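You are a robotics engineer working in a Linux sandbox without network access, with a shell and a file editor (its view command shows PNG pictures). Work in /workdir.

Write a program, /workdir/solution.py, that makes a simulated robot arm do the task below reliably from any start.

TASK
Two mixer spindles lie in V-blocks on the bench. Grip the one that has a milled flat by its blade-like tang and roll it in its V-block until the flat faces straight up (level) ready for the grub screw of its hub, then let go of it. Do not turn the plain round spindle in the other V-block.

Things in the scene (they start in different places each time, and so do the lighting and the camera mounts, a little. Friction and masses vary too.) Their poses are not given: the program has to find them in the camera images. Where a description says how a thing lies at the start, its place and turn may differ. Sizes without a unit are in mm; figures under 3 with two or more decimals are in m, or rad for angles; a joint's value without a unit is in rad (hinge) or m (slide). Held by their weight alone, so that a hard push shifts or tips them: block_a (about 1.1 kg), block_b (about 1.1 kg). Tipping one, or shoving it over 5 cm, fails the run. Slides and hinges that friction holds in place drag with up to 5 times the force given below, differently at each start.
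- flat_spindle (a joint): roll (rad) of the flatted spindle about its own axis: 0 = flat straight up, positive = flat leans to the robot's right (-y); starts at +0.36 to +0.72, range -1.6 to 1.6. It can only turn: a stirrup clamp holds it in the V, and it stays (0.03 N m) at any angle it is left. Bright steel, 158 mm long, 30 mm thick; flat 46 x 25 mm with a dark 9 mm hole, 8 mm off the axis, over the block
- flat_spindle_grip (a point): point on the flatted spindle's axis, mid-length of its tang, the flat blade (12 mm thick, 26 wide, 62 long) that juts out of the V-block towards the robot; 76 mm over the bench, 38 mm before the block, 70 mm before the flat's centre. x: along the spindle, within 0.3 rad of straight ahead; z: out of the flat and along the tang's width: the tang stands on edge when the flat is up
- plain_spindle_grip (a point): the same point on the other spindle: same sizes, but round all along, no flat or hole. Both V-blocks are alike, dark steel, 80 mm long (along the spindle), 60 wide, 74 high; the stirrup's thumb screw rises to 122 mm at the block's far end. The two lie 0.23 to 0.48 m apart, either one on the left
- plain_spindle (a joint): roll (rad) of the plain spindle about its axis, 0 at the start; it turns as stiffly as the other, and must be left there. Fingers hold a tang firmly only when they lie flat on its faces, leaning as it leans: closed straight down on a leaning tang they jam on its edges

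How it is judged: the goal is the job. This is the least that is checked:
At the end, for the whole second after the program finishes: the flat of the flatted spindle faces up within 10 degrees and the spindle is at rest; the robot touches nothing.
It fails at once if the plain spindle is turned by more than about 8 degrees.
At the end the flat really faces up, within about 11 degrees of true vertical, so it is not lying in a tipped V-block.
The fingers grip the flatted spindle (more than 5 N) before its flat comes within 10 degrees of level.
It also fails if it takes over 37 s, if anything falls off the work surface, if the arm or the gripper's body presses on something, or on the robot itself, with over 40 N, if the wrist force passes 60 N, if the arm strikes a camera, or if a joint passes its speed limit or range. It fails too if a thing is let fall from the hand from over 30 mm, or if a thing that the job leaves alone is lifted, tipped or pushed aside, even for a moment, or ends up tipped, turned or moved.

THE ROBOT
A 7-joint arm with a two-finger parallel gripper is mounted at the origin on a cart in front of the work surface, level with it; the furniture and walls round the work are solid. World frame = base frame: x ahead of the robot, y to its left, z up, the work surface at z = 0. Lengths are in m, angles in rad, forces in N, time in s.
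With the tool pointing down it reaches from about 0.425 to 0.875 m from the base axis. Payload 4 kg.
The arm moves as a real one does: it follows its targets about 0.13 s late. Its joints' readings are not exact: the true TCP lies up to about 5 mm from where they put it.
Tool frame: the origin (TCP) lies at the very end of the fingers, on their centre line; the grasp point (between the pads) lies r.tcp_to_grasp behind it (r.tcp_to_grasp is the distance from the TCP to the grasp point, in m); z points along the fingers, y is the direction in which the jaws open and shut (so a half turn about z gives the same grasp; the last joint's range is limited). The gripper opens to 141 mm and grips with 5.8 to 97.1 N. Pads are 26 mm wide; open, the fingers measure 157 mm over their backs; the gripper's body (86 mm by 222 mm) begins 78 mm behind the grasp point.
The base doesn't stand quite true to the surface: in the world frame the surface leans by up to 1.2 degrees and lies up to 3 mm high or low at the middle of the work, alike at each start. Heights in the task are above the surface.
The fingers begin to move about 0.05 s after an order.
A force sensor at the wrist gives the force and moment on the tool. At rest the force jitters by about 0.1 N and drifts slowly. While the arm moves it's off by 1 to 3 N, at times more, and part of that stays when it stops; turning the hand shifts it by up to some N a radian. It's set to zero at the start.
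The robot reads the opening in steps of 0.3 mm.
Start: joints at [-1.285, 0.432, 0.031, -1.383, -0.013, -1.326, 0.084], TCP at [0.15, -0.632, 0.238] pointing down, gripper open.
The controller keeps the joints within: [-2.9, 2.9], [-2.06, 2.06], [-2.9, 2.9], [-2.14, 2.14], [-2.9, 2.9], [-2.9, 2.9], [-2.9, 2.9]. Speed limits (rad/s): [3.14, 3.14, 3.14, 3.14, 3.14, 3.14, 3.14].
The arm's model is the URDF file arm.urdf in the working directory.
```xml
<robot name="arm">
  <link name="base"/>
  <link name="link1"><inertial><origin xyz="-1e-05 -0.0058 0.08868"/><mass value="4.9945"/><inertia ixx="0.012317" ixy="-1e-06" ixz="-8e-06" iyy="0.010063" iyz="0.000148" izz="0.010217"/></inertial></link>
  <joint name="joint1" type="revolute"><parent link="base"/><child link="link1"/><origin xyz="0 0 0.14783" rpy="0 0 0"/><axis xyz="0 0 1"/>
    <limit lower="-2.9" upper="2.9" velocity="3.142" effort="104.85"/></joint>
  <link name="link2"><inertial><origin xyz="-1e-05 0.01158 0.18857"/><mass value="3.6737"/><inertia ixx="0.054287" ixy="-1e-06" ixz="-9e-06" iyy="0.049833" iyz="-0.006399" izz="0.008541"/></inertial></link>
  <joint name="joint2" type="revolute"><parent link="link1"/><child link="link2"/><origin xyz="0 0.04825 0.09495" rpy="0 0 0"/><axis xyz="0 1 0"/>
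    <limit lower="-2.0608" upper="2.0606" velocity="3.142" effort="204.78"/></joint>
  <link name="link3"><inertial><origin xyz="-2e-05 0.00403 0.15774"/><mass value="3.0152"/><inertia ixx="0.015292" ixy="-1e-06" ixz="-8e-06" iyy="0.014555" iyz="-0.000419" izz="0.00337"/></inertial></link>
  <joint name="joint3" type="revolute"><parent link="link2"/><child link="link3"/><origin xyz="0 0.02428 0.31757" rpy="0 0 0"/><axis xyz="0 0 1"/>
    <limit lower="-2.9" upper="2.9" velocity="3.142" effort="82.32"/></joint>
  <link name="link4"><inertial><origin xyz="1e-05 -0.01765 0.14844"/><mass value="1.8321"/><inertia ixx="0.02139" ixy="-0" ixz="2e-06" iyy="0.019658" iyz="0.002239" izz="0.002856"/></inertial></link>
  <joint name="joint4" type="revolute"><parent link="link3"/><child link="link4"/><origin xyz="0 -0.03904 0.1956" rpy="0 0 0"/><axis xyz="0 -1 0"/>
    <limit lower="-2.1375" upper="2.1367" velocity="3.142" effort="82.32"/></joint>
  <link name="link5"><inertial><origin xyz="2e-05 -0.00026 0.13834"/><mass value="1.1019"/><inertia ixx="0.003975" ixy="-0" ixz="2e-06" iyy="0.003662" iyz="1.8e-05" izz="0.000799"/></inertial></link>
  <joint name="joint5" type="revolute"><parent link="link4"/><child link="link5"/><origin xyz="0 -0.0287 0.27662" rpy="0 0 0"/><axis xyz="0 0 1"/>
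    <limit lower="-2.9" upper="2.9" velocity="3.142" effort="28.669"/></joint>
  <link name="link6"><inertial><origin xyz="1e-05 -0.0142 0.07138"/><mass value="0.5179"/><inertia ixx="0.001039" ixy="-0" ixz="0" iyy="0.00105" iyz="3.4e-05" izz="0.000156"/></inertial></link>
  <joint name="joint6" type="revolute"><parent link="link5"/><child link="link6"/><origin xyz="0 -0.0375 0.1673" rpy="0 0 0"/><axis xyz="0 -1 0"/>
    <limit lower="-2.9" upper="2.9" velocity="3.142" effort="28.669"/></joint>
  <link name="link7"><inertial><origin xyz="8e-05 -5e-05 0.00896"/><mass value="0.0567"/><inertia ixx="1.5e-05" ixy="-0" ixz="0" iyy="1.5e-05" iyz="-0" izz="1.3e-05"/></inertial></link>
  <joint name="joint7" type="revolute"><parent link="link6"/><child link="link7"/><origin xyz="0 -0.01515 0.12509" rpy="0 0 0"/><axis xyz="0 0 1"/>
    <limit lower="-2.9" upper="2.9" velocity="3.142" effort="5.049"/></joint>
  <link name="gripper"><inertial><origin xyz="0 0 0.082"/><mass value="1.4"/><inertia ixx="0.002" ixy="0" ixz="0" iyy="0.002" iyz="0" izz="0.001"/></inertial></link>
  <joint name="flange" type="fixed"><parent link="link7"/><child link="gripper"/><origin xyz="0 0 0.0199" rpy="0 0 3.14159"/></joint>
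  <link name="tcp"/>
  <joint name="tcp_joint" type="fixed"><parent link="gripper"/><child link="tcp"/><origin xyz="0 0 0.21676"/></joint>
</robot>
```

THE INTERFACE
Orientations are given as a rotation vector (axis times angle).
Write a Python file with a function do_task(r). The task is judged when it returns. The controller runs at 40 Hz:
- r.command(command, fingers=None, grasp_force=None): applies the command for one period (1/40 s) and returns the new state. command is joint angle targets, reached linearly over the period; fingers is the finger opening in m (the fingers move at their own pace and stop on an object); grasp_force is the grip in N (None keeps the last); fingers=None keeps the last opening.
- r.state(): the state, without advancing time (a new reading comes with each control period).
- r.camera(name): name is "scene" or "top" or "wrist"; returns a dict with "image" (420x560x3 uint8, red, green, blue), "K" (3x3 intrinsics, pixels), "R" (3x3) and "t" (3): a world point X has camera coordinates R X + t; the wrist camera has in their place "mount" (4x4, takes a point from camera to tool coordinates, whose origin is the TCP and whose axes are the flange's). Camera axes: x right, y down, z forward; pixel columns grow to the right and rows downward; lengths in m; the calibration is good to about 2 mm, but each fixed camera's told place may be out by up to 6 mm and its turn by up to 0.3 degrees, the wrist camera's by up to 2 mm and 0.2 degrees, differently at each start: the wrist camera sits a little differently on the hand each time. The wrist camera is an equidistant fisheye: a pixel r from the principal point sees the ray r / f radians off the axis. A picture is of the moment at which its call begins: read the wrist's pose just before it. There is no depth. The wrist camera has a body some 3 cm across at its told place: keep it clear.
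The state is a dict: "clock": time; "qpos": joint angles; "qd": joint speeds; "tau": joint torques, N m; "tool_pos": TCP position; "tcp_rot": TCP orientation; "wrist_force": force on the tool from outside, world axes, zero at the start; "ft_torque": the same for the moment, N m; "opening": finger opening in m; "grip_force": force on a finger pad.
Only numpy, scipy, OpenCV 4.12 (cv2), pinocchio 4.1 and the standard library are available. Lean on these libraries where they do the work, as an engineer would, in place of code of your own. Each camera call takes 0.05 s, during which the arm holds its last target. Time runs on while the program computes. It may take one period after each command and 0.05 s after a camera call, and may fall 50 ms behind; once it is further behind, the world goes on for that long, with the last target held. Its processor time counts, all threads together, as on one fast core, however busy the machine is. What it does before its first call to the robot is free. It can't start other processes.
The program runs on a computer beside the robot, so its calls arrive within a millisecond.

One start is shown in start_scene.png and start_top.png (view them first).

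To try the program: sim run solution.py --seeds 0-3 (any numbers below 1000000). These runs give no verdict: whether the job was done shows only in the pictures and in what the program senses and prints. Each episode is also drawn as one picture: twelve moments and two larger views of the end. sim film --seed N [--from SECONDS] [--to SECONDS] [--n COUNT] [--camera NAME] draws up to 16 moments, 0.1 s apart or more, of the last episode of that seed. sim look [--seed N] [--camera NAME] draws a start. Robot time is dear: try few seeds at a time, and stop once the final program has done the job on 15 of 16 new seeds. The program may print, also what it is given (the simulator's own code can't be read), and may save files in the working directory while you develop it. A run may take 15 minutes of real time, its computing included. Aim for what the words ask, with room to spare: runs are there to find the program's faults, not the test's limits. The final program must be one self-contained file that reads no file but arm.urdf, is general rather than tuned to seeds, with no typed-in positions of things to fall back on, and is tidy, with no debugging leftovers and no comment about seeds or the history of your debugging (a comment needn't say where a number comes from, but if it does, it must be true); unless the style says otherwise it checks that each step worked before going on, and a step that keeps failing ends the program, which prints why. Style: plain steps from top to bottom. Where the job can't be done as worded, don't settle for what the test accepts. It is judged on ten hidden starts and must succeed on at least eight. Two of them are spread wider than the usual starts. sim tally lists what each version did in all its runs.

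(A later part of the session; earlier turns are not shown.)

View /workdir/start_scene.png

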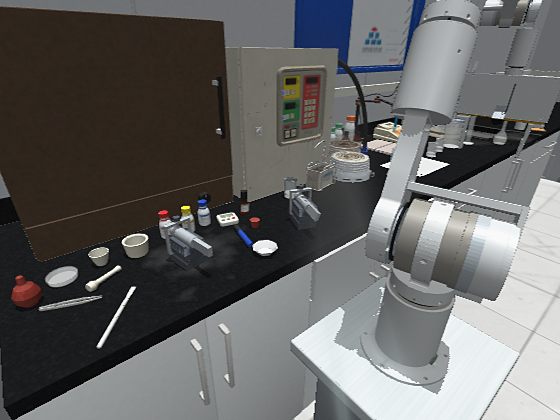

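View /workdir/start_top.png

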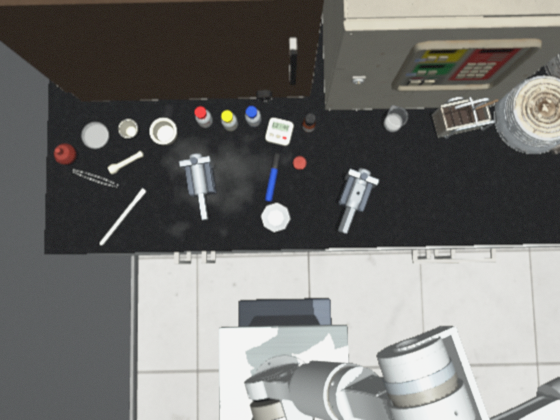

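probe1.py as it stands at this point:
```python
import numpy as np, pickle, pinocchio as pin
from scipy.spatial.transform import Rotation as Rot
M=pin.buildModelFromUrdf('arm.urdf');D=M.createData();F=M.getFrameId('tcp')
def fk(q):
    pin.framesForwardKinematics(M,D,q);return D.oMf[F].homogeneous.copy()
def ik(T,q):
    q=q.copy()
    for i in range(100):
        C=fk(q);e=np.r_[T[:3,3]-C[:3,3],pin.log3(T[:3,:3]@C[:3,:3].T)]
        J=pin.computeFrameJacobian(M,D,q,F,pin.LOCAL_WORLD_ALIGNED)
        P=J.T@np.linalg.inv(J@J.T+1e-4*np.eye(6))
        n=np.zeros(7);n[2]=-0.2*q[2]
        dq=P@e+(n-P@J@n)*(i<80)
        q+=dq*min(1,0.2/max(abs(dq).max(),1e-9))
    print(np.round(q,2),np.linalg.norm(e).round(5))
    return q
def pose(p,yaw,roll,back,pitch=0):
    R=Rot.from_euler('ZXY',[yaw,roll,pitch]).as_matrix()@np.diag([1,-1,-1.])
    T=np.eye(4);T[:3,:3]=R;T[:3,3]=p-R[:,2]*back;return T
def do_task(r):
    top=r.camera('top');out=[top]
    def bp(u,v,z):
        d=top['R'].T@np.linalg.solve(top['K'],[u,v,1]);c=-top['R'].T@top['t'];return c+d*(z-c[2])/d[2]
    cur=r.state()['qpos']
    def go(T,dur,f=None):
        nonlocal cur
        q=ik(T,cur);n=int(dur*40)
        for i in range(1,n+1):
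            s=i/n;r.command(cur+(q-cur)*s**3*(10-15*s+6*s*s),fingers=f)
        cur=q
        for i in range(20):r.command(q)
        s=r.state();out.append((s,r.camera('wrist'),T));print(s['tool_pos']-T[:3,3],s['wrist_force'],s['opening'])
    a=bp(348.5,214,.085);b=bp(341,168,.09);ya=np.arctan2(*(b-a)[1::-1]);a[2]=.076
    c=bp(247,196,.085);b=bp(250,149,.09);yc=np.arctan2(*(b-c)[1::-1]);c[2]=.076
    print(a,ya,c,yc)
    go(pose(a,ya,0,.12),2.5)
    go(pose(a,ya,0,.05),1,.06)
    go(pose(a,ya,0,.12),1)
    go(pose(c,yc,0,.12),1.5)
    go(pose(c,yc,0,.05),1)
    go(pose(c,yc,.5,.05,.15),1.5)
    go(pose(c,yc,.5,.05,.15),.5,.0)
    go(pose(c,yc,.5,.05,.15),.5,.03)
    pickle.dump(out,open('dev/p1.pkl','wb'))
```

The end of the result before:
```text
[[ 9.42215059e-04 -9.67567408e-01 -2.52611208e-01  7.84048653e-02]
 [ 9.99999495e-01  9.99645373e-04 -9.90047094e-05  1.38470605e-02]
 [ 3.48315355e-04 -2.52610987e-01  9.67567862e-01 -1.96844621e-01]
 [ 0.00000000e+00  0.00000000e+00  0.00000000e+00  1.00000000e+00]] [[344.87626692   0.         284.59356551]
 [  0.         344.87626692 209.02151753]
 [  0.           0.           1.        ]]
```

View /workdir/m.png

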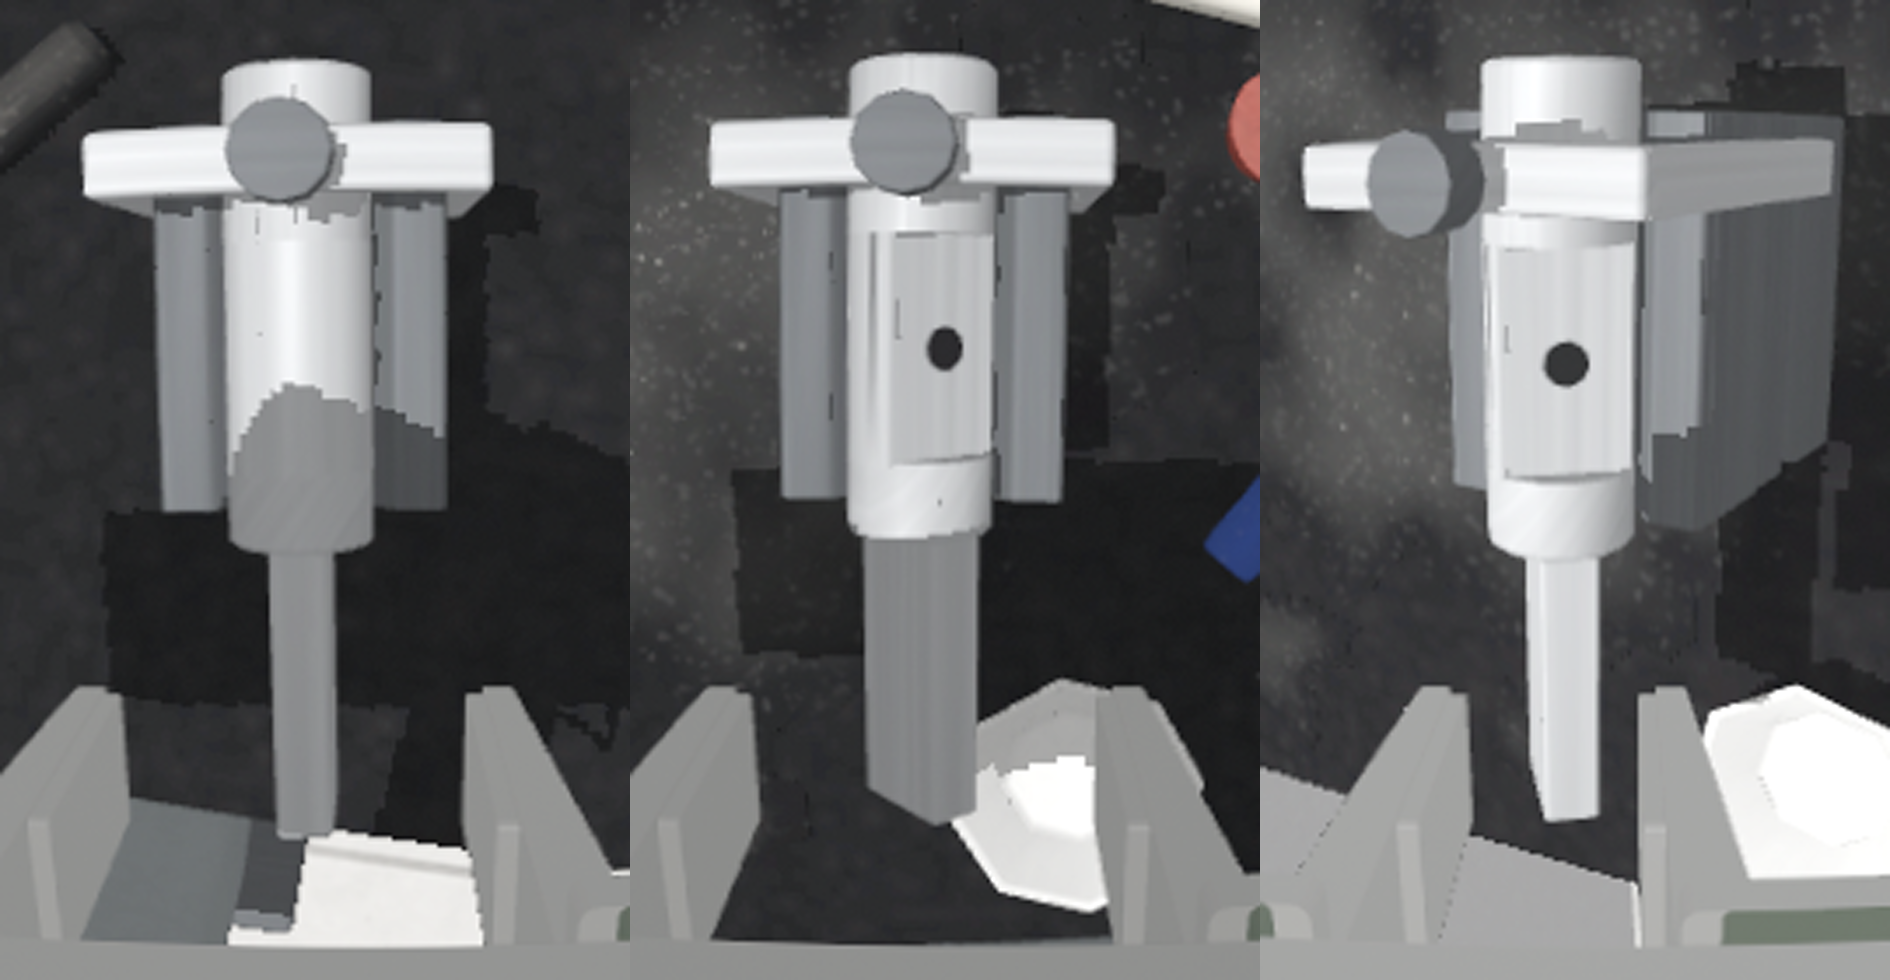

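```bash
cd /workdir; for s in $(seq 8 39); do p=$(sim look --seed $s --camera top | awk '{print $2}'); cp $p dev/top_$s.png; done; for s in 0 1 2 3 4 5 6 7; do cp pics/look_$((s+1)).png dev/top_$s.png; done
cat > solution.py <<'E'
"""Roll the flatted mixer spindle in its V-block until its flat faces up.

A spindle's pose is the vector (x, y, z, yaw, pitch, roll) of its grip point. In its own
frame x runs along the spindle, away from the robot, and z out of the flat.
"""
from collections import namedtuple

import cv2
import numpy as np
import pinocchio as pin
from scipy.ndimage import map_coordinates
from scipy.optimize import least_squares
from scipy.spatial.transform import Rotation

# The spindle and its block (m), measured from the grip point.
AXIS_HEIGHT = 0.076
TANG_END, TANG_HALF_THICK, TANG_HALF_WIDE = 0.031, 0.006, 0.013
BODY_END, BODY_RADIUS = 0.127, 0.015
HOLE_X, HOLE_Z, HOLE_RADIUS = 0.070, 0.008, 0.0045
BLOCK_NEAR, BLOCK_FAR, BLOCK_HALF_WIDE, BLOCK_TOP = 0.038, 0.118, 0.030, -0.002
STIRRUP_NEAR, STIRRUP_FAR, STIRRUP_HALF_WIDE, STIRRUP_TOP = 0.100, 0.112, 0.037, 0.028

ROLL = 5

View = namedtuple("View", "grey K camera fisheye")


class StepFailed(Exception):
    """A step did not work; the message says why."""


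# ---------------------------------------------------------------- geometry

def frame(pose):
    """4x4 transform of a spindle pose."""
    T = np.eye(4)
    T[:3, :3] = Rotation.from_euler("ZYX", pose[3:]).as_matrix()
    T[:3, 3] = pose[:3]
    return T


def with_roll(pose, roll):
    return np.r_[pose[:ROLL], roll]


def transform(T, points):
    return points @ T[:3, :3].T + T[:3, 3]


def project(view, points):
    """Pixels of world points."""
    p = transform(np.linalg.inv(view.camera), points)
    if view.fisheye:
        off_axis = np.maximum(np.hypot(p[..., :1], p[..., 1:2]), 1e-9)
        ray = p[..., :2] * np.arctan2(off_axis, p[..., 2:]) / off_axis
    else:
        ray = p[..., :2] / p[..., 2:]
    return ray @ view.K[:2, :2].T + view.K[:2, 2]


def brightness(view, pixels):
    return map_coordinates(view.grey, [pixels[..., 1], pixels[..., 0]], order=1, mode="nearest")


# ---------------------------------------------------------------- finding the blocks

def to_grey(image):
    """Darkest colour channel: steel stays bright and coloured clutter goes dark."""
    return image.min(axis=2).astype(np.float32)


def block_template(yaw, cell):
    """A spindle in its block as seen from above, centred on the hole's place, and its mask."""
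    steps = np.arange(-int(0.11 / cell), int(0.11 / cell) + 1) * cell
    u, v = np.meshgrid(steps, steps, indexing="ij")
    x = HOLE_X + u * np.cos(yaw) + v * np.sin(yaw)
    y = abs(v * np.cos(yaw) - u * np.sin(yaw))
    picture = np.zeros(x.shape, np.float32)
    mask = np.zeros(x.shape, np.float32)
    for near, far, half_wide, shade in [(BLOCK_NEAR, BLOCK_FAR, BLOCK_HALF_WIDE, 0.5),
                                        (-TANG_END, TANG_END, 0.008, 0.9),
                                        (TANG_END, BODY_END, BODY_RADIUS, 1.0),
                                        (STIRRUP_NEAR, STIRRUP_FAR, STIRRUP_HALF_WIDE, 1.0)]:
        picture[(x > near) & (x < far) & (y < half_wide)] = shade
        mask[(x > near - 0.008) & (x < far + 0.014) & (y < half_wide + 0.014)] = 1
    return cv2.GaussianBlur(picture, (0, 0), 1.0), mask


def find_blocks(view, x_range, y_range, yaws, cell, count):
    """The best `count` (score, rough pose) matches whose hole would lie in the given ranges."""
    pad = int(0.11 / cell) * cell
    xs = np.arange(x_range[0] - pad, x_range[1] + pad, cell)
    ys = np.arange(y_range[0] - pad, y_range[1] + pad, cell)
    plane = np.stack(np.meshgrid(xs, ys, [AXIS_HEIGHT + 0.008], indexing="ij"), -1)[:, :, 0]
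    plan = cv2.GaussianBlur(np.sqrt(brightness(view, project(view, plane))), (0, 0), 0.7)
    scores = []
    for yaw in yaws:
        picture, mask = block_template(yaw, cell)
        scores.append(cv2.matchTemplate(plan, picture, cv2.TM_CCOEFF_NORMED, mask=mask))
    scores = np.nan_to_num(np.array(scores), nan=0, posinf=0, neginf=0)
    found = []
    for _ in range(count):
        k, i, j = np.unravel_index(scores.argmax(), scores.shape)
        x, y, yaw = xs[i] + pad, ys[j] + pad, yaws[k]
        pose = [x - HOLE_X * np.cos(yaw), y - HOLE_X * np.sin(yaw), AXIS_HEIGHT, yaw, 0, 0]
        found.append((scores[k, i, j], np.array(pose)))
        gap = int(0.1 / cell)
        scores[:, max(i - gap, 0):i + gap, max(j - gap, 0):j + gap] = 0
    return found
E
cat > dev/t_top.py <<'E'
import sys;sys.path.insert(0,'.')
from solution import *
import pickle,time
c=pickle.load(open('dev/p0.pkl','rb'))['top']
T=np.eye(4);T[:3,:3]=c['R'];T[:3,3]=c['t']
tiles=[]
for s in range(40):
    im=cv2.imread(f'dev/top_{s}.png')
    v=View(to_grey(im),c['K'],np.linalg.inv(T),False)
    t=time.process_time()
    f=find_blocks(v,(0.36,0.70),(-0.5,0.5),np.arange(-0.9,0.91,0.06),0.003,3)
    print(s,round(time.process_time()-t,2),*[f"| {a:.2f} {p[0]:.3f} {p[1]:.3f} {p[3]:.2f}" for a,p in f], round(np.linalg.norm(f[0][1][:2]-f[1][1][:2]),3))
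    for a,p in f[:2]:
        px=project(v,transform(frame(p),np.array([[-.031,0,0],[.127,0,0]]))).astype(int)
        cv2.line(im,tuple(px[0]),tuple(px[1]),(0,0,255))
    tiles.append(im[100:280,110:450])
cv2.imwrite('m.png',np.vstack([np.hstack(tiles[i:i+5]) for i in range(0,40,5)]))
E
python3 dev/t_top.py
```

View /workdir/m.png

```text
0 0.48 | 0.94 0.417 -0.162 0.18 | 0.86 0.464 0.080 -0.06 | 0.65 0.574 0.347 -0.84 0.246
1 0.48 | 0.93 0.425 -0.204 0.66 | 0.90 0.471 0.174 -0.12 | 0.67 0.592 0.249 0.78 0.381
2 0.46 | 0.93 0.468 -0.039 0.18 | 0.90 0.395 0.271 -0.00 | 0.64 0.533 0.450 0.06 0.318
3 0.47 | 0.94 0.435 -0.103 -0.18 | 0.92 0.494 0.158 -0.60 | 0.66 0.569 0.237 0.60 0.268
4 0.46 | 0.90 0.405 0.174 0.18 | 0.72 0.342 -0.243 0.36 | 0.65 0.547 0.374 -0.84 0.422
5 0.47 | 0.87 0.444 -0.229 0.12 | 0.82 0.355 0.263 0.24 | 0.66 0.538 -0.004 0.24 0.501
6 0.46 | 0.92 0.485 -0.078 0.06 | 0.79 0.375 0.267 -0.12 | 0.64 0.598 0.222 0.90 0.363
7 0.46 | 0.89 0.393 0.302 0.12 | 0.89 0.470 -0.124 -0.60 | 0.65 0.589 0.392 -0.84 0.433
8 0.47 | 0.93 0.390 -0.181 -0.36 | 0.91 0.406 0.269 0.24 | 0.65 0.562 0.368 -0.84 0.451
9 0.48 | 0.90 0.446 0.151 0.30 | 0.83 0.532 -0.189 -0.24 | 0.63 0.583 0.338 -0.90 0.351
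10 0.48 | 0.94 0.408 -0.169 0.12 | 0.91 0.405 0.267 -0.12 | 0.67 0.571 0.255 0.78 0.437
11 0.47 | 0.92 0.419 -0.133 -0.66 | 0.89 0.386 0.237 -0.42 | 0.64 0.524 0.455 -0.06 0.371
12 0.46 | 0.92 0.523 0.215 -0.72 | 0.89 0.480 -0.096 0.36 | 0.65 0.567 0.244 0.54 0.314
13 0.45 | 0.87 0.461 -0.073 0.42 | 0.80 0.373 0.306 -0.24 | 0.66 0.589 0.356 -0.84 0.388
14 0.46 | 0.89 0.461 0.132 0.06 | 0.84 0.366 -0.213 -0.12 | 0.68 0.553 0.237 0.78 0.357
15 0.45 | 0.91 0.406 -0.225 -0.48 | 0.89 0.483 0.177 -0.12 | 0.65 0.577 0.356 -0.84 0.409
16 0.45 | 0.91 0.437 0.086 -0.06 | 0.84 0.485 -0.322 -0.06 | 0.64 0.586 0.213 0.90 0.411
17 0.46 | 0.88 0.500 0.127 0.30 | 0.87 0.534 -0.198 -0.12 | 0.65 0.589 0.365 -0.84 0.327
18 0.47 | 0.93 0.447 -0.138 -0.12 | 0.66 0.557 0.225 0.60 | 0.63 0.530 0.443 -0.06 0.38
19 0.47 | 0.91 0.449 0.139 -0.00 | 0.89 0.462 -0.112 -0.18 | 0.66 0.565 0.234 0.78 0.252
20 0.46 | 0.88 0.501 -0.178 0.12 | 0.87 0.464 0.205 -0.00 | 0.64 0.568 0.548 -0.90 0.385
21 0.47 | 0.93 0.422 -0.124 -0.66 | 0.91 0.439 0.267 -0.24 | 0.64 0.568 0.365 -0.90 0.391
22 0.47 | 0.93 0.473 0.101 0.42 | 0.91 0.440 -0.050 0.30 | 0.65 0.548 0.231 0.60 0.155
23 0.47 | 0.94 0.458 -0.030 -0.42 | 0.88 0.413 0.258 0.06 | 0.65 0.581 0.255 0.60 0.292
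24 0.46 | 0.89 0.443 0.274 -0.00 | 0.85 0.504 -0.189 0.18 | 0.64 0.592 0.350 -0.84 0.467
25 0.47 | 0.91 0.434 -0.176 0.30 | 0.89 0.507 0.170 -0.18 | 0.67 0.564 0.070 -0.54 0.353
26 0.46 | 0.94 0.464 -0.142 -0.60 | 0.91 0.483 0.178 0.54 | 0.65 0.382 0.017 -0.78 0.321
27 0.48 | 0.90 0.452 0.001 -0.30 | 0.90 0.497 0.095 -0.06 | 0.67 0.601 0.231 0.90 0.105
28 0.47 | 0.90 0.468 -0.285 0.36 | 0.89 0.388 0.252 -0.48 | 0.65 0.577 0.249 0.90 0.543
29 0.46 | 0.94 0.478 -0.121 0.24 | 0.93 0.370 0.201 -0.24 | 0.67 0.534 0.041 -0.36 0.339
30 0.45 | 0.91 0.497 -0.211 -0.06 | 0.88 0.482 0.212 -0.06 | 0.64 0.400 0.104 -0.78 0.423
31 0.47 | 0.88 0.506 0.176 -0.06 | 0.88 0.513 -0.180 0.36 | 0.64 0.563 0.077 -0.66 0.356
32 0.47 | 0.93 0.396 0.239 -0.18 | 0.87 0.543 -0.184 0.12 | 0.66 0.577 0.234 0.90 0.448
33 0.45 | 0.92 0.376 0.179 0.24 | 0.89 0.377 -0.247 -0.06 | 0.67 0.556 0.207 0.90 0.426
34 0.45 | 0.92 0.507 -0.195 0.36 | 0.88 0.455 0.233 -0.06 | 0.66 0.567 0.053 -0.36 0.431
35 0.46 | 0.92 0.524 -0.206 0.30 | 0.89 0.444 0.135 -0.12 | 0.64 0.542 0.463 -0.00 0.35
36 0.46 | 0.92 0.395 -0.207 0.06 | 0.91 0.491 0.116 -0.06 | 0.64 0.367 0.041 -0.78 0.337
37 0.45 | 0.93 0.414 -0.083 0.54 | 0.92 0.397 0.186 -0.24 | 0.64 0.574 0.353 -0.90 0.269
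38 0.45 | 0.91 0.387 -0.312 -0.12 | 0.89 0.445 0.170 0.24 | 0.64 0.530 -0.000 0.06 0.486
39 0.45 | 0.92 0.468 0.128 -0.36 | 0.90 0.422 -0.179 -0.30 | 0.66 0.583 0.219 0.78 0.31
```

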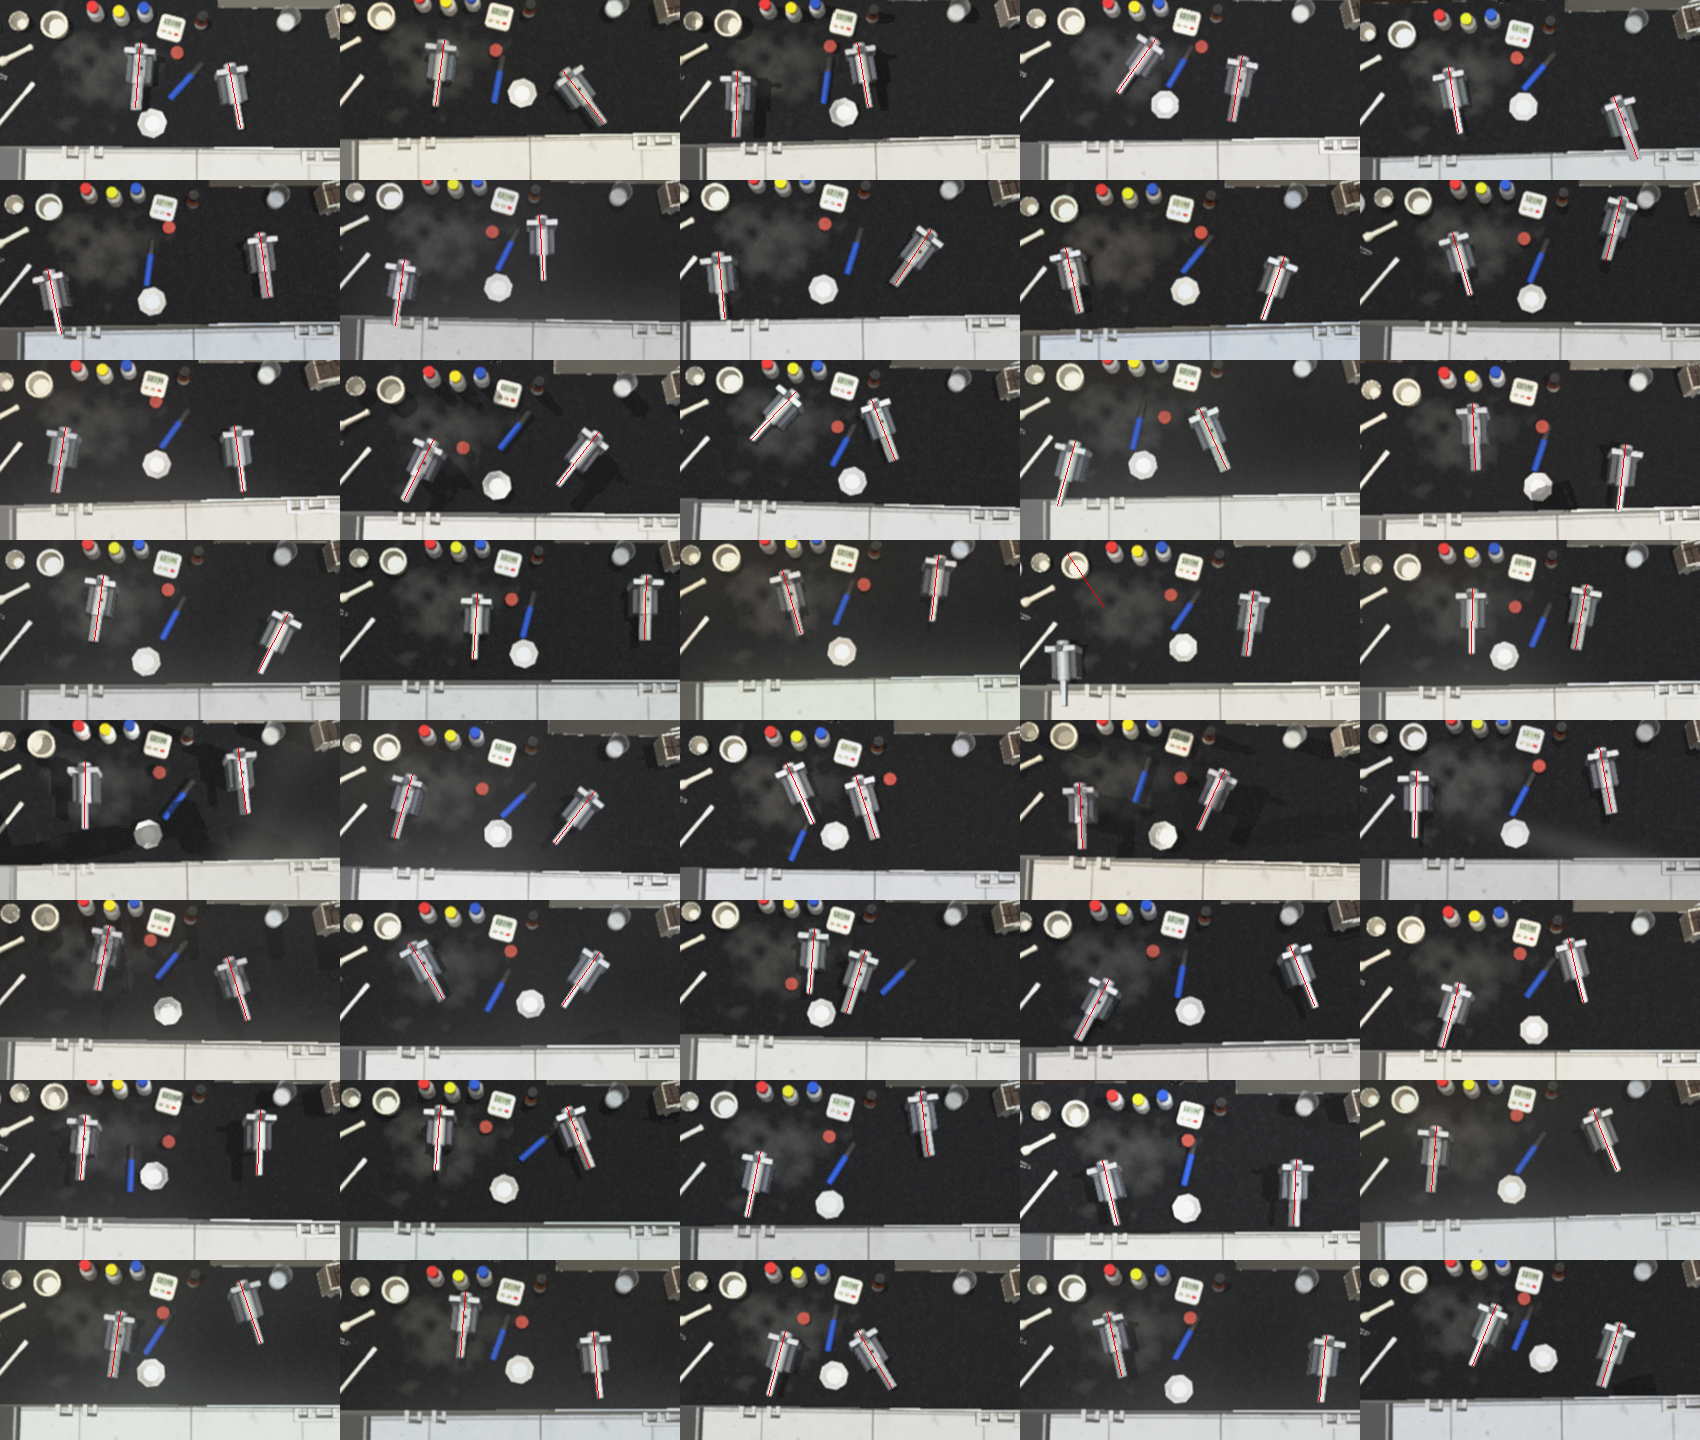

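```bash
cd /workdir; python3 - <<'E'
s=open('solution.py').read()
s=s.replace("""    scores = []
""","""    # Removing wide bright areas keeps the floor from hiding a tang that overhangs the bench.
    wide = np.ones((2 * int(0.04 / cell) + 1,) * 2, np.uint8)
    plan = cv2.morphologyEx(plan, cv2.MORPH_TOPHAT, wide)
    scores = []
""")
s+='''

def find_hole(view, pose):
    """The roll that best puts a dark hole on the spindle, and the hole's contrast (0 to 1)."""
    angles = np.linspace(0, 2 * np.pi, 12, endpoint=False)
    circle = np.c_[np.cos(angles), np.sin(angles), 0 * angles] * HOLE_RADIUS
    rings = np.array([HOLE_X, 0, HOLE_Z]) + np.array([0.5 * circle, 1.5 * circle])
    rolls = np.arange(-1.2, 1.2, 0.04)
    contrasts = []
    for roll in rolls:
        inside, outside = brightness(view, project(view, transform(frame(with_roll(pose, roll)), rings)))
        contrasts.append(1 - (inside.mean() + 1) / (np.percentile(outside, 30) + 1))
    best = np.flatnonzero(contrasts > np.max(contrasts) - 0.03)
    return np.median(rolls[best]), np.max(contrasts)


# ---------------------------------------------------------------- measuring a spindle

def line(a, b, count):
    """Points along a straight edge, and its direction at each."""
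    a, b = np.array(a, float), np.array(b, float)
    share = (np.arange(count)[:, None] + 0.5) / count
    return np.hstack([a + share * (b - a), np.tile((b - a) / np.linalg.norm(b - a), (count, 1))])


def arc(centre, u, v, radius, angles):
    """Points on a circle, turning from direction u towards v, and its direction at each."""
    c, s = np.cos(angles)[:, None], np.sin(angles)[:, None]
    return np.hstack([centre + radius * (c * u + s * v), c * v - s * u])


def block_edges(eye):
    """Edges that do not turn with the spindle, seen from `eye` in the unrolled frame.

    Like all edges here, each runs with its brighter side on its left, seen from above.
    """
    along = np.array([1.0, 0, 0])
    up = np.array([0, eye[1], eye[2]]) / np.hypot(eye[1], eye[2])
    left = np.cross(up, along)
    grazing = np.arccos(BODY_RADIUS / np.hypot(eye[1], eye[2]))
    edges = [arc(BODY_END * along, up, left, BODY_RADIUS, np.linspace(-1.1, 1.1, 12))]
    for side in (-1, 1):
        rim = BODY_RADIUS * (np.cos(grazing) * up + side * np.sin(grazing) * left)
        for ends, count in [((TANG_END + 0.002, STIRRUP_NEAR - 0.008), 20),
                            ((BODY_END - 0.007, BODY_END - 0.001), 4)]:
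            edges.append(line(*[x * along + rim for x in ends[::-side]], count))
        if side * eye[1] < BLOCK_HALF_WIDE:
            ends = (BLOCK_NEAR + 0.002, STIRRUP_NEAR - 0.012)[::-side]
            edges.append(line(*[(x, side * BLOCK_HALF_WIDE, BLOCK_TOP) for x in ends], 10))
    return np.vstack(edges)


def spindle_edges(eye, with_hole):
    """The tang's outline and the hole's rim, seen from `eye` in the spindle's frame."""
    corners = np.array([(y, z) for y in (-TANG_HALF_THICK, TANG_HALF_THICK)
                        for z in (-TANG_HALF_WIDE, TANG_HALF_WIDE)])
    up = eye[1:] / np.linalg.norm(eye[1:])
    leftness = corners @ (up[1], -up[0]) / (np.linalg.norm(eye[1:]) - corners @ up)
    left, right, top = corners[leftness.argmax()], corners[leftness.argmin()], corners[(corners @ up).argmax()]
    near, far = -TANG_END + 0.004, TANG_END - 0.005
    edges = [line((far, *left), (near, *left), 20), line((near, *right), (far, *right), 20)]
    for a, b in [(left, top), (top, right)]:
        if np.linalg.norm(a - b) > 0:
            edges.append(line((-TANG_END, *a), (-TANG_END, *b), 5))
    if with_hole:
        edges.append(arc(np.array([HOLE_X, 0, HOLE_Z]), np.array([0, 1.0, 0]), np.array([1.0, 0, 0]),
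                         HOLE_RADIUS, np.linspace(0, 2 * np.pi, 20, endpoint=False)))
    return np.vstack(edges)


def snap_to_edges(view, points, directions, reach):
    """Search `reach` pixels across each edge point for the step from bright to dark.

    Returns the pixels found, the edge normals, and which points had a clear step.
    """
    pixels = project(view, points)
    along = project(view, points + 1e-4 * directions) - pixels
    along /= np.linalg.norm(along, axis=1, keepdims=True)
    normals = np.c_[-along[:, 1], along[:, 0]]
    offsets = np.arange(-reach - 1, reach + 1.01, 0.25)
    samples = pixels[:, None] + offsets[:, None] * normals[:, None]
    profile = np.mean([brightness(view, samples + k * along[:, None]) for k in (-1, 0, 1)], axis=0)
    drop = profile[:, :-8] - profile[:, 8:]
    peak = (drop / (profile[:, :-8] + profile[:, 8:] + 40)).argmax(axis=1)
    rows = np.arange(len(points))
    near_peak = abs(np.arange(drop.shape[1]) - peak[:, None]) <= 6
    weights = np.maximum(drop - 0.5 * drop[rows, peak][:, None], 0) * near_peak + 1e-9
    shift = weights @ offsets[4:-4] / weights.sum(axis=1)
    return pixels + shift[:, None] * normals, normals, drop[rows, peak] > 15


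def fit_spindle(view, guess, with_hole, reaches=(6, 4, 3, 2, 2)):
    """Fit the spindle's outline to a wrist picture: the pose, and the share of edges that agree."""
    spread = np.array([0.02, 0.02, 0.004, 0.1, 0.005, 0.3])
    pose = guess
    for reach in reaches:
        eye = view.camera[:3, 3]
        fixed = block_edges(transform(np.linalg.inv(frame(with_roll(pose, 0))), eye))
        turning = spindle_edges(transform(np.linalg.inv(frame(pose)), eye), with_hole)

        def placed(pose, of=slice(0, 3)):
            return np.vstack([transform(frame(with_roll(pose, 0)), fixed[:, of]),
                              transform(frame(pose), turning[:, of])])

        directions = placed(pose, slice(3, 6)) - pose[:3]
        found, normals, clear = snap_to_edges(view, placed(pose), directions, reach)

        def misses(pose):
            return ((project(view, placed(pose)) - found) * normals).sum(axis=1)

        pose = least_squares(lambda p: np.r_[misses(p)[clear], 0.5 * (p - guess) / spread], pose,
                             x_scale=spread, loss="cauchy", f_scale=reach / 4, max_nfev=12).x
    global DBG; DBG=(project(view,placed(pose)),found,clear,misses(pose))
    return pose, np.mean(clear & (abs(misses(pose)) < 1))
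'''
open('solution.py','w').write(s)
E
python3 dev/t_top.py | cut -c1-110
cat > dev/t_fit.py <<'E'
import sys;sys.path.insert(0,'.')
import solution as S
from solution import *
import pickle,time
np.set_printoptions(precision=4,suppress=True,linewidth=150)
o=pickle.load(open('dev/p1.pkl','rb'))
tiles=[]
for i,(s,c,_) in enumerate(o[1:]):
    T=np.eye(4);T[:3,:3]=Rotation.from_rotvec(s['tcp_rot']).as_matrix();T[:3,3]=s['tool_pos']
    v=View(to_grey(c['image']),c['K'],T@c['mount'],True)
    g=np.array([0.417,-0.162,.076,.18,0,0]) if i<3 else np.array([.464,.08,.076,-.06,0,0])
    t=time.process_time()
    h=transform(frame(g),np.array([HOLE_X,0,0]))
    (sc,g),=find_blocks(v,h[0]+np.array([-.025,.025]),h[1]+np.array([-.025,.025]),g[3]+np.arange(-.12,.121,.02),.002,1)
    if i>4: g=last
    t1=time.process_time()
    r0,con=find_hole(v,g)
    p,q=fit_spindle(v,with_roll(g,0 if i<3 else .5),i>=3)
    last=p
    print(i,round(sc,2),g,p,round(q,2),(r0,con),np.array(find_hole(v,p)),round(t1-t,2),round(time.process_time()-t1,2))
    im=cv2.resize(c['image'][40:320,180:360,::-1],None,fx=3.5,fy=3.5,interpolation=cv2.INTER_CUBIC)
    for a,b,cl,m in zip(*S.DBG):
        f=lambda x:tuple(np.round((x-(180,40)+.5)*3.5-.5).astype(int))
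        cv2.circle(im,f(a),1,(0,255,0) if cl and abs(m)<1 else (0,0,255),-1)
    tiles.append(im)
cv2.imwrite('m.png',np.hstack([tiles[i] for i in (1,4,7)]))
E
python3 dev/t_fit.py
```

View /workdir/m.png

View /workdir/pics/film_2_0.png

```text
0 0.47 | 0.94 0.417 -0.162 0.18 | 0.85 0.464 0.080 -0.06 | 0.71 0.517 0.275 -0.78 0.246
1 0.48 | 0.93 0.425 -0.204 0.66 | 0.87 0.471 0.174 -0.12 | 0.66 0.592 0.252 0.78 0.381
2 0.48 | 0.92 0.468 -0.039 0.18 | 0.90 0.395 0.271 -0.00 | 0.65 0.533 0.450 0.06 0.318
3 0.47 | 0.94 0.435 -0.103 -0.18 | 0.90 0.497 0.155 -0.60 | 0.65 0.586 0.219 0.90 0.265
4 0.48 | 0.87 0.405 0.174 0.18 | 0.85 0.341 -0.239 0.30 | 0.65 0.547 0.374 -0.84 0.418
5 0.47 | 0.91 0.352 0.263 0.24 | 0.87 0.444 -0.229 0.12 | 0.68 0.517 0.299 -0.90 0.501
6 0.48 | 0.92 0.485 -0.078 0.06 | 0.91 0.375 0.267 -0.12 | 0.71 0.535 0.290 -0.78 0.363
7 0.48 | 0.91 0.393 0.302 0.12 | 0.89 0.470 -0.124 -0.60 | 0.65 0.589 0.392 -0.84 0.433
8 0.47 | 0.94 0.390 -0.181 -0.36 | 0.91 0.406 0.269 0.24 | 0.65 0.562 0.368 -0.84 0.451
9 0.46 | 0.89 0.446 0.151 0.30 | 0.81 0.533 -0.188 -0.30 | 0.64 0.346 0.059 -0.78 0.351
10 0.46 | 0.94 0.408 -0.169 0.12 | 0.91 0.405 0.267 -0.12 | 0.67 0.571 0.255 0.78 0.437
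11 0.47 | 0.92 0.419 -0.133 -0.66 | 0.87 0.386 0.237 -0.42 | 0.65 0.524 0.454 -0.00 0.371
12 0.46 | 0.92 0.523 0.215 -0.72 | 0.89 0.480 -0.096 0.36 | 0.65 0.586 0.359 -0.90 0.314
13 0.45 | 0.92 0.373 0.306 -0.24 | 0.88 0.461 -0.073 0.42 | 0.72 0.535 0.287 -0.78 0.388
14 0.46 | 0.92 0.366 -0.213 -0.12 | 0.87 0.461 0.132 0.06 | 0.68 0.502 0.305 -0.90 0.357
15 0.45 | 0.92 0.409 -0.228 -0.48 | 0.87 0.483 0.177 -0.12 | 0.65 0.577 0.356 -0.84 0.412
16 0.47 | 0.91 0.437 0.086 -0.06 | 0.83 0.485 -0.322 -0.06 | 0.64 0.526 0.278 -0.78 0.411
17 0.46 | 0.87 0.534 -0.198 -0.12 | 0.86 0.499 0.128 0.24 | 0.65 0.589 0.362 -0.84 0.328
18 0.47 | 0.93 0.447 -0.138 -0.12 | 0.87 0.323 0.301 -0.00 | 0.70 0.514 0.275 -0.78 0.456
19 0.47 | 0.89 0.462 -0.112 -0.18 | 0.89 0.452 0.139 -0.00 | 0.65 0.565 0.234 0.78 0.252
20 0.48 | 0.89 0.501 -0.178 0.12 | 0.85 0.464 0.205 -0.00 | 0.66 0.340 0.014 0.48 0.385
21 0.46 | 0.93 0.422 -0.124 -0.66 | 0.90 0.439 0.267 -0.24 | 0.64 0.568 0.365 -0.90 0.391
22 0.46 | 0.92 0.473 0.101 0.42 | 0.91 0.440 -0.050 0.30 | 0.64 0.352 -0.024 0.78 0.155
23 0.47 | 0.94 0.458 -0.030 -0.42 | 0.87 0.413 0.258 0.06 | 0.65 0.352 0.128 -0.78 0.292
24 0.48 | 0.89 0.443 0.274 -0.00 | 0.85 0.504 -0.189 0.18 | 0.64 0.358 -0.024 0.78 0.467
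25 0.48 | 0.92 0.434 -0.176 0.30 | 0.89 0.507 0.170 -0.18 | 0.68 0.564 0.070 -0.54 0.353
26 0.49 | 0.94 0.464 -0.142 -0.60 | 0.90 0.483 0.178 0.54 | 0.64 0.382 0.017 -0.78 0.321
27 0.49 | 0.90 0.452 0.001 -0.30 | 0.89 0.497 0.098 -0.06 | 0.67 0.538 0.299 -0.78 0.107
28 0.49 | 0.90 0.468 -0.285 0.36 | 0.87 0.388 0.252 -0.48 | 0.70 0.517 0.314 -0.78 0.543
29 0.49 | 0.94 0.478 -0.121 0.24 | 0.93 0.370 0.201 -0.24 | 0.70 0.502 0.284 -0.78 0.339
30 0.47 | 0.91 0.497 -0.211 -0.06 | 0.88 0.485 0.211 -0.00 | 0.64 0.400 0.104 -0.78 0.422
31 0.47 | 0.88 0.513 -0.180 0.36 | 0.88 0.506 0.176 -0.06 | 0.64 0.370 0.077 -0.78 0.356
32 0.48 | 0.91 0.396 0.239 -0.18 | 0.87 0.546 -0.184 0.12 | 0.67 0.520 0.296 -0.78 0.449
33 0.47 | 0.90 0.373 0.179 0.24 | 0.89 0.377 -0.247 -0.06 | 0.70 0.502 0.284 -0.90 0.426
34 0.49 | 0.92 0.507 -0.195 0.36 | 0.85 0.455 0.233 -0.06 | 0.66 0.567 0.053 -0.36 0.431
35 0.47 | 0.92 0.524 -0.206 0.30 | 0.87 0.444 0.135 -0.12 | 0.71 0.520 0.293 -0.78 0.35
36 0.47 | 0.93 0.395 -0.207 0.06 | 0.91 0.491 0.116 -0.06 | 0.67 0.502 0.275 -0.78 0.337
37 0.47 | 0.93 0.414 -0.083 0.54 | 0.91 0.397 0.186 -0.24 | 0.70 0.514 0.281 -0.78 0.269
38 0.48 | 0.91 0.387 -0.312 -0.12 | 0.89 0.445 0.170 0.24 | 0.65 0.322 0.089 -0.78 0.486
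39 0.48 | 0.90 0.422 -0.179 -0.30 | 0.90 0.468 0.128 -0.36 | 0.71 0.529 0.278 -0.78 0.31
0 0.93 [ 0.416 -0.163  0.076  0.18   0.     0.   ] [ 0.4142 -0.1627  0.0785  0.1687  0.0573 -0.0054] 0.99 (np.float64(-1.0199999999999998), np.float32(0.017522514)) [-0.82   -0.0124] 0.06 0.06
1 0.89 [ 0.416 -0.163  0.076  0.18   0.     0.   ] [ 0.4147 -0.1625  0.0789  0.1701  0.0589 -0.0054] 0.97 (np.float64(-1.0599999999999998), np.float32(0.015746415)) [-0.8    -0.0066] 0.06 0.05
2 0.93 [ 0.416 -0.163  0.076  0.18   0.     0.   ] [ 0.4144 -0.1627  0.0792  0.1691  0.0729 -0.0055] 1.0 (np.float64(-0.8599999999999997), np.float32(-0.0048503876)) [-0.82   -0.0085] 0.06 0.05
3 0.82 [ 0.4592  0.0838  0.076  -0.1     0.      0.    ] [ 0.4575  0.0826  0.0734 -0.0713  0.0027  0.6588] 0.91 (np.float64(0.6600000000000017), np.float32(0.68097824)) [0.78   0.7748] 0.05 0.05
4 0.83 [ 0.4591  0.0844  0.076  -0.08    0.      0.    ] [ 0.4574  0.0828  0.0734 -0.0708  0.0015  0.6591] 0.85 (np.float64(0.8600000000000019), np.float32(0.63695526)) [0.8    0.7652] 0.05 0.07
5 0.85 [ 0.4574  0.0828  0.0734 -0.0708  0.0015  0.6591] [ 0.4569  0.0804  0.0737 -0.0619  0.0041  0.4197] 0.69 (np.float64(0.8400000000000019), np.float32(0.7057905)) [0.68   0.7382] 0.05 0.06
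6 0.79 [ 0.4569  0.0804  0.0737 -0.0619  0.0041  0.4197] [ 0.4573  0.0832  0.0691 -0.0577  0.005   0.4069] 0.67 (np.float64(0.6800000000000017), np.float32(0.7404311)) [0.74   0.5216] 0.05 0.07
7 0.84 [ 0.4573  0.0832  0.0691 -0.0577  0.005   0.4069] [ 0.4568  0.0807  0.0733 -0.0441  0.0284  0.4233] 0.75 (np.float64(0.7000000000000017), np.float32(0.51492906)) [0.72   0.6979] 0.05 0.06
```

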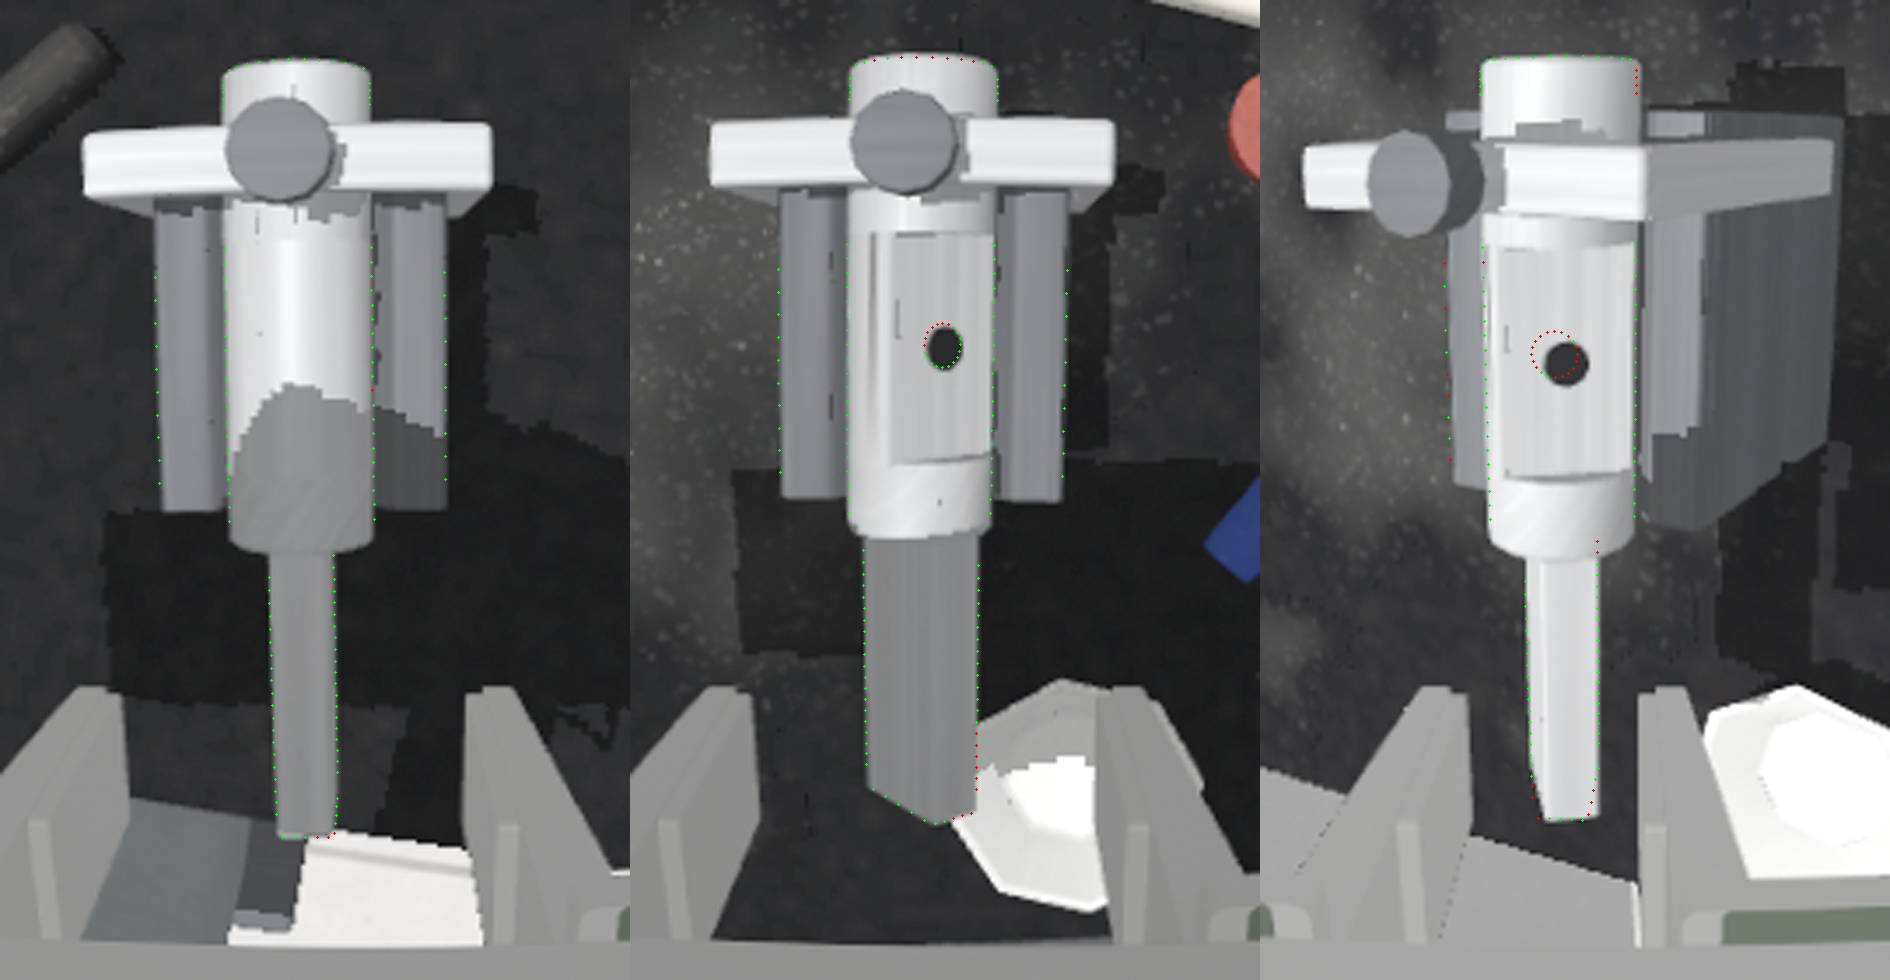

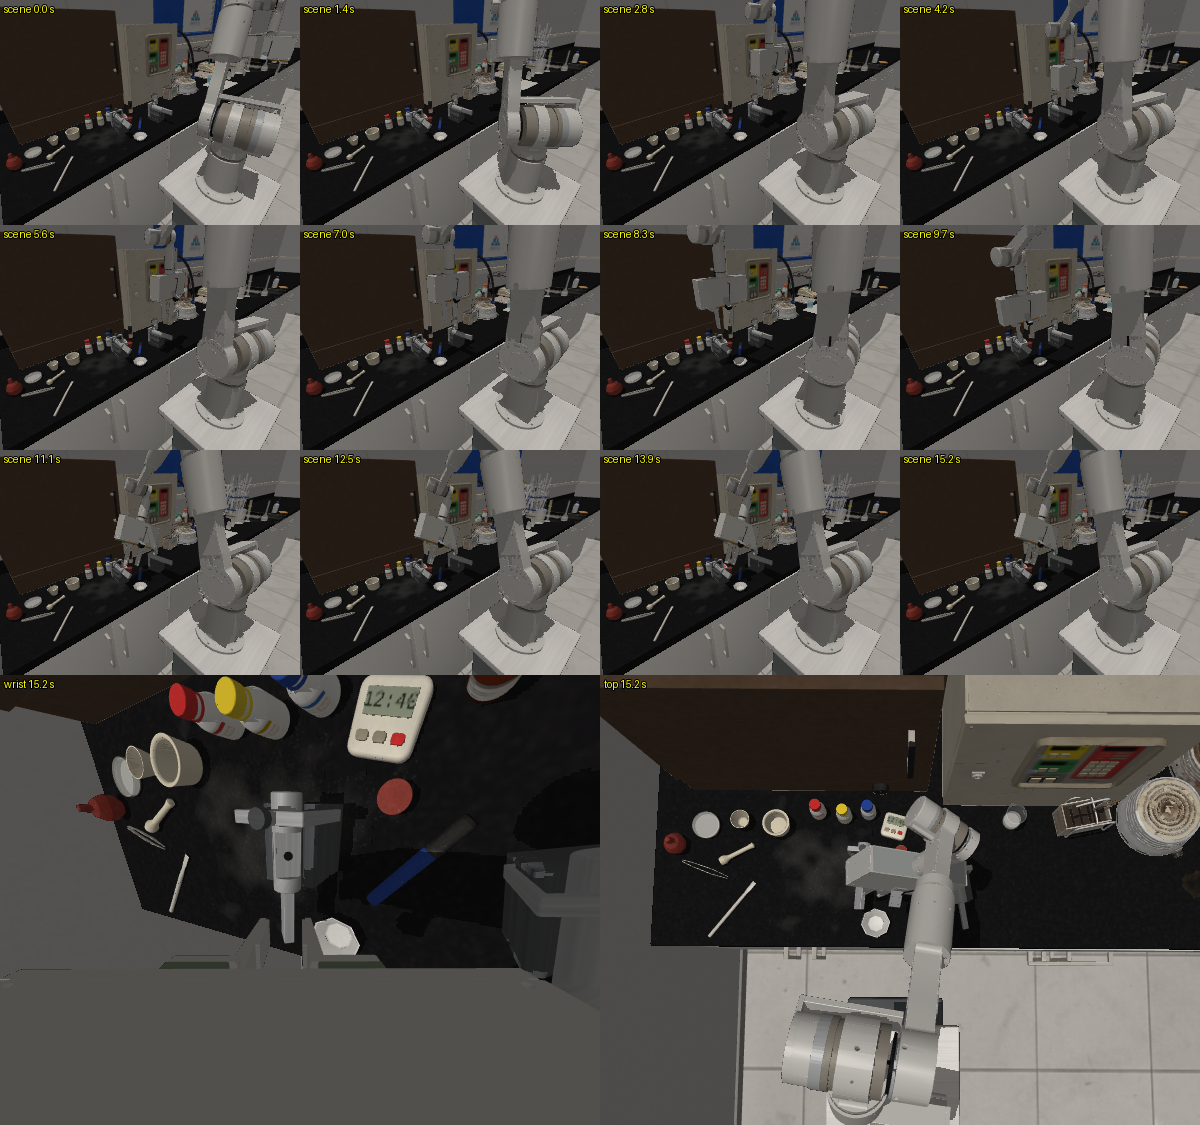

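```bash
cd /workdir; cat > dev/t_dims.py <<'E'
import sys;sys.path.insert(0,'.')
import solution as S
from solution import *
import pickle,time
np.set_printoptions(precision=4,suppress=True,linewidth=150)
o=pickle.load(open('dev/p1.pkl','rb'))
V=[]
for i,(s,c,_) in enumerate(o[1:]):
    T=np.eye(4);T[:3,:3]=Rotation.from_rotvec(s['tcp_rot']).as_matrix();T[:3,3]=s['tool_pos']
    V.append(View(to_grey(c['image']),c['K'],T@c['mount'],True))
names=['BODY_END','HOLE_X','HOLE_Z','HOLE_RADIUS','BLOCK_HALF_WIDE','BODY_RADIUS','TANG_HALF_THICK','TANG_HALF_WIDE']
x=np.r_[0.4144,-0.1627,0.076,0.169,0,0, 0.4574,0.0828,0.0734,-0.0708,0.0015,0.66,[getattr(S,n) for n in names],1,0,0,0]
x0=x.copy()
idx=[0,1,2,3,4,5,7]
def view(x,i):
    v=V[i];K=v.K.copy();K[0,0]*=x[20];K[1,1]*=x[20];C=v.camera.copy();C[:3,3]+=C[:3,:3]@x[21:24]
    return v._replace(K=K,camera=C)
def pts(x,i):
    for n,a in zip(names,x[12:]):setattr(S,n,a)
    p=x[:6] if i<3 else x[6:12]
    eye=V[i].camera[:3,3];p0=x0[:6] if i<3 else x0[6:12]
    f=block_edges(transform(np.linalg.inv(frame(with_roll(p0,0))),eye));t=spindle_edges(transform(np.linalg.inv(frame(p0)),eye),i>=3)
    g=lambda of:np.vstack([transform(frame(with_roll(p,0)),f[:,of]),transform(frame(p),t[:,of])])
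    return g(slice(0,3)),g(slice(3,6))-p[:3]
for reach in (5,4,3,2,2):
    sn={i:snap_to_edges(view(x,i),*pts(x,i),reach) for i in idx}
    def res(x): return np.r_[np.concatenate([((project(view(x,i),pts(x,i)[0])-sn[i][0])*sn[i][1]).sum(1)[sn[i][2]] for i in idx]),(x[21:24])/.002*.3]
    r=least_squares(res,x,loss='cauchy',f_scale=reach/4,x_scale='jac');x=r.x
print(x[:6],x[6:12],dict(zip(names,(x[12:]*1000).round(2))),x[20:],np.median(abs(r.fun)),np.mean(abs(r.fun)<1))
E
python3 dev/t_dims.py
```

```text
[ 0.3883 -0.1762  0.0731  0.1672  0.0077 -0.0273] [ 0.4297  0.0746  0.0689 -0.0705  0.0004  0.7075] {'BODY_END': np.float64(118.46), 'HOLE_X': np.float64(63.53), 'HOLE_Z': np.float64(8.02), 'HOLE_RADIUS': np.float64(4.05), 'BLOCK_HALF_WIDE': np.float64(27.8), 'BODY_RADIUS': np.float64(13.89), 'TANG_HALF_THICK': np.float64(5.46), 'TANG_HALF_WIDE': np.float64(11.79)} [1.0453 0.0086 0.0268 0.0168] 0.13519578496970083 0.9324181626187962
```

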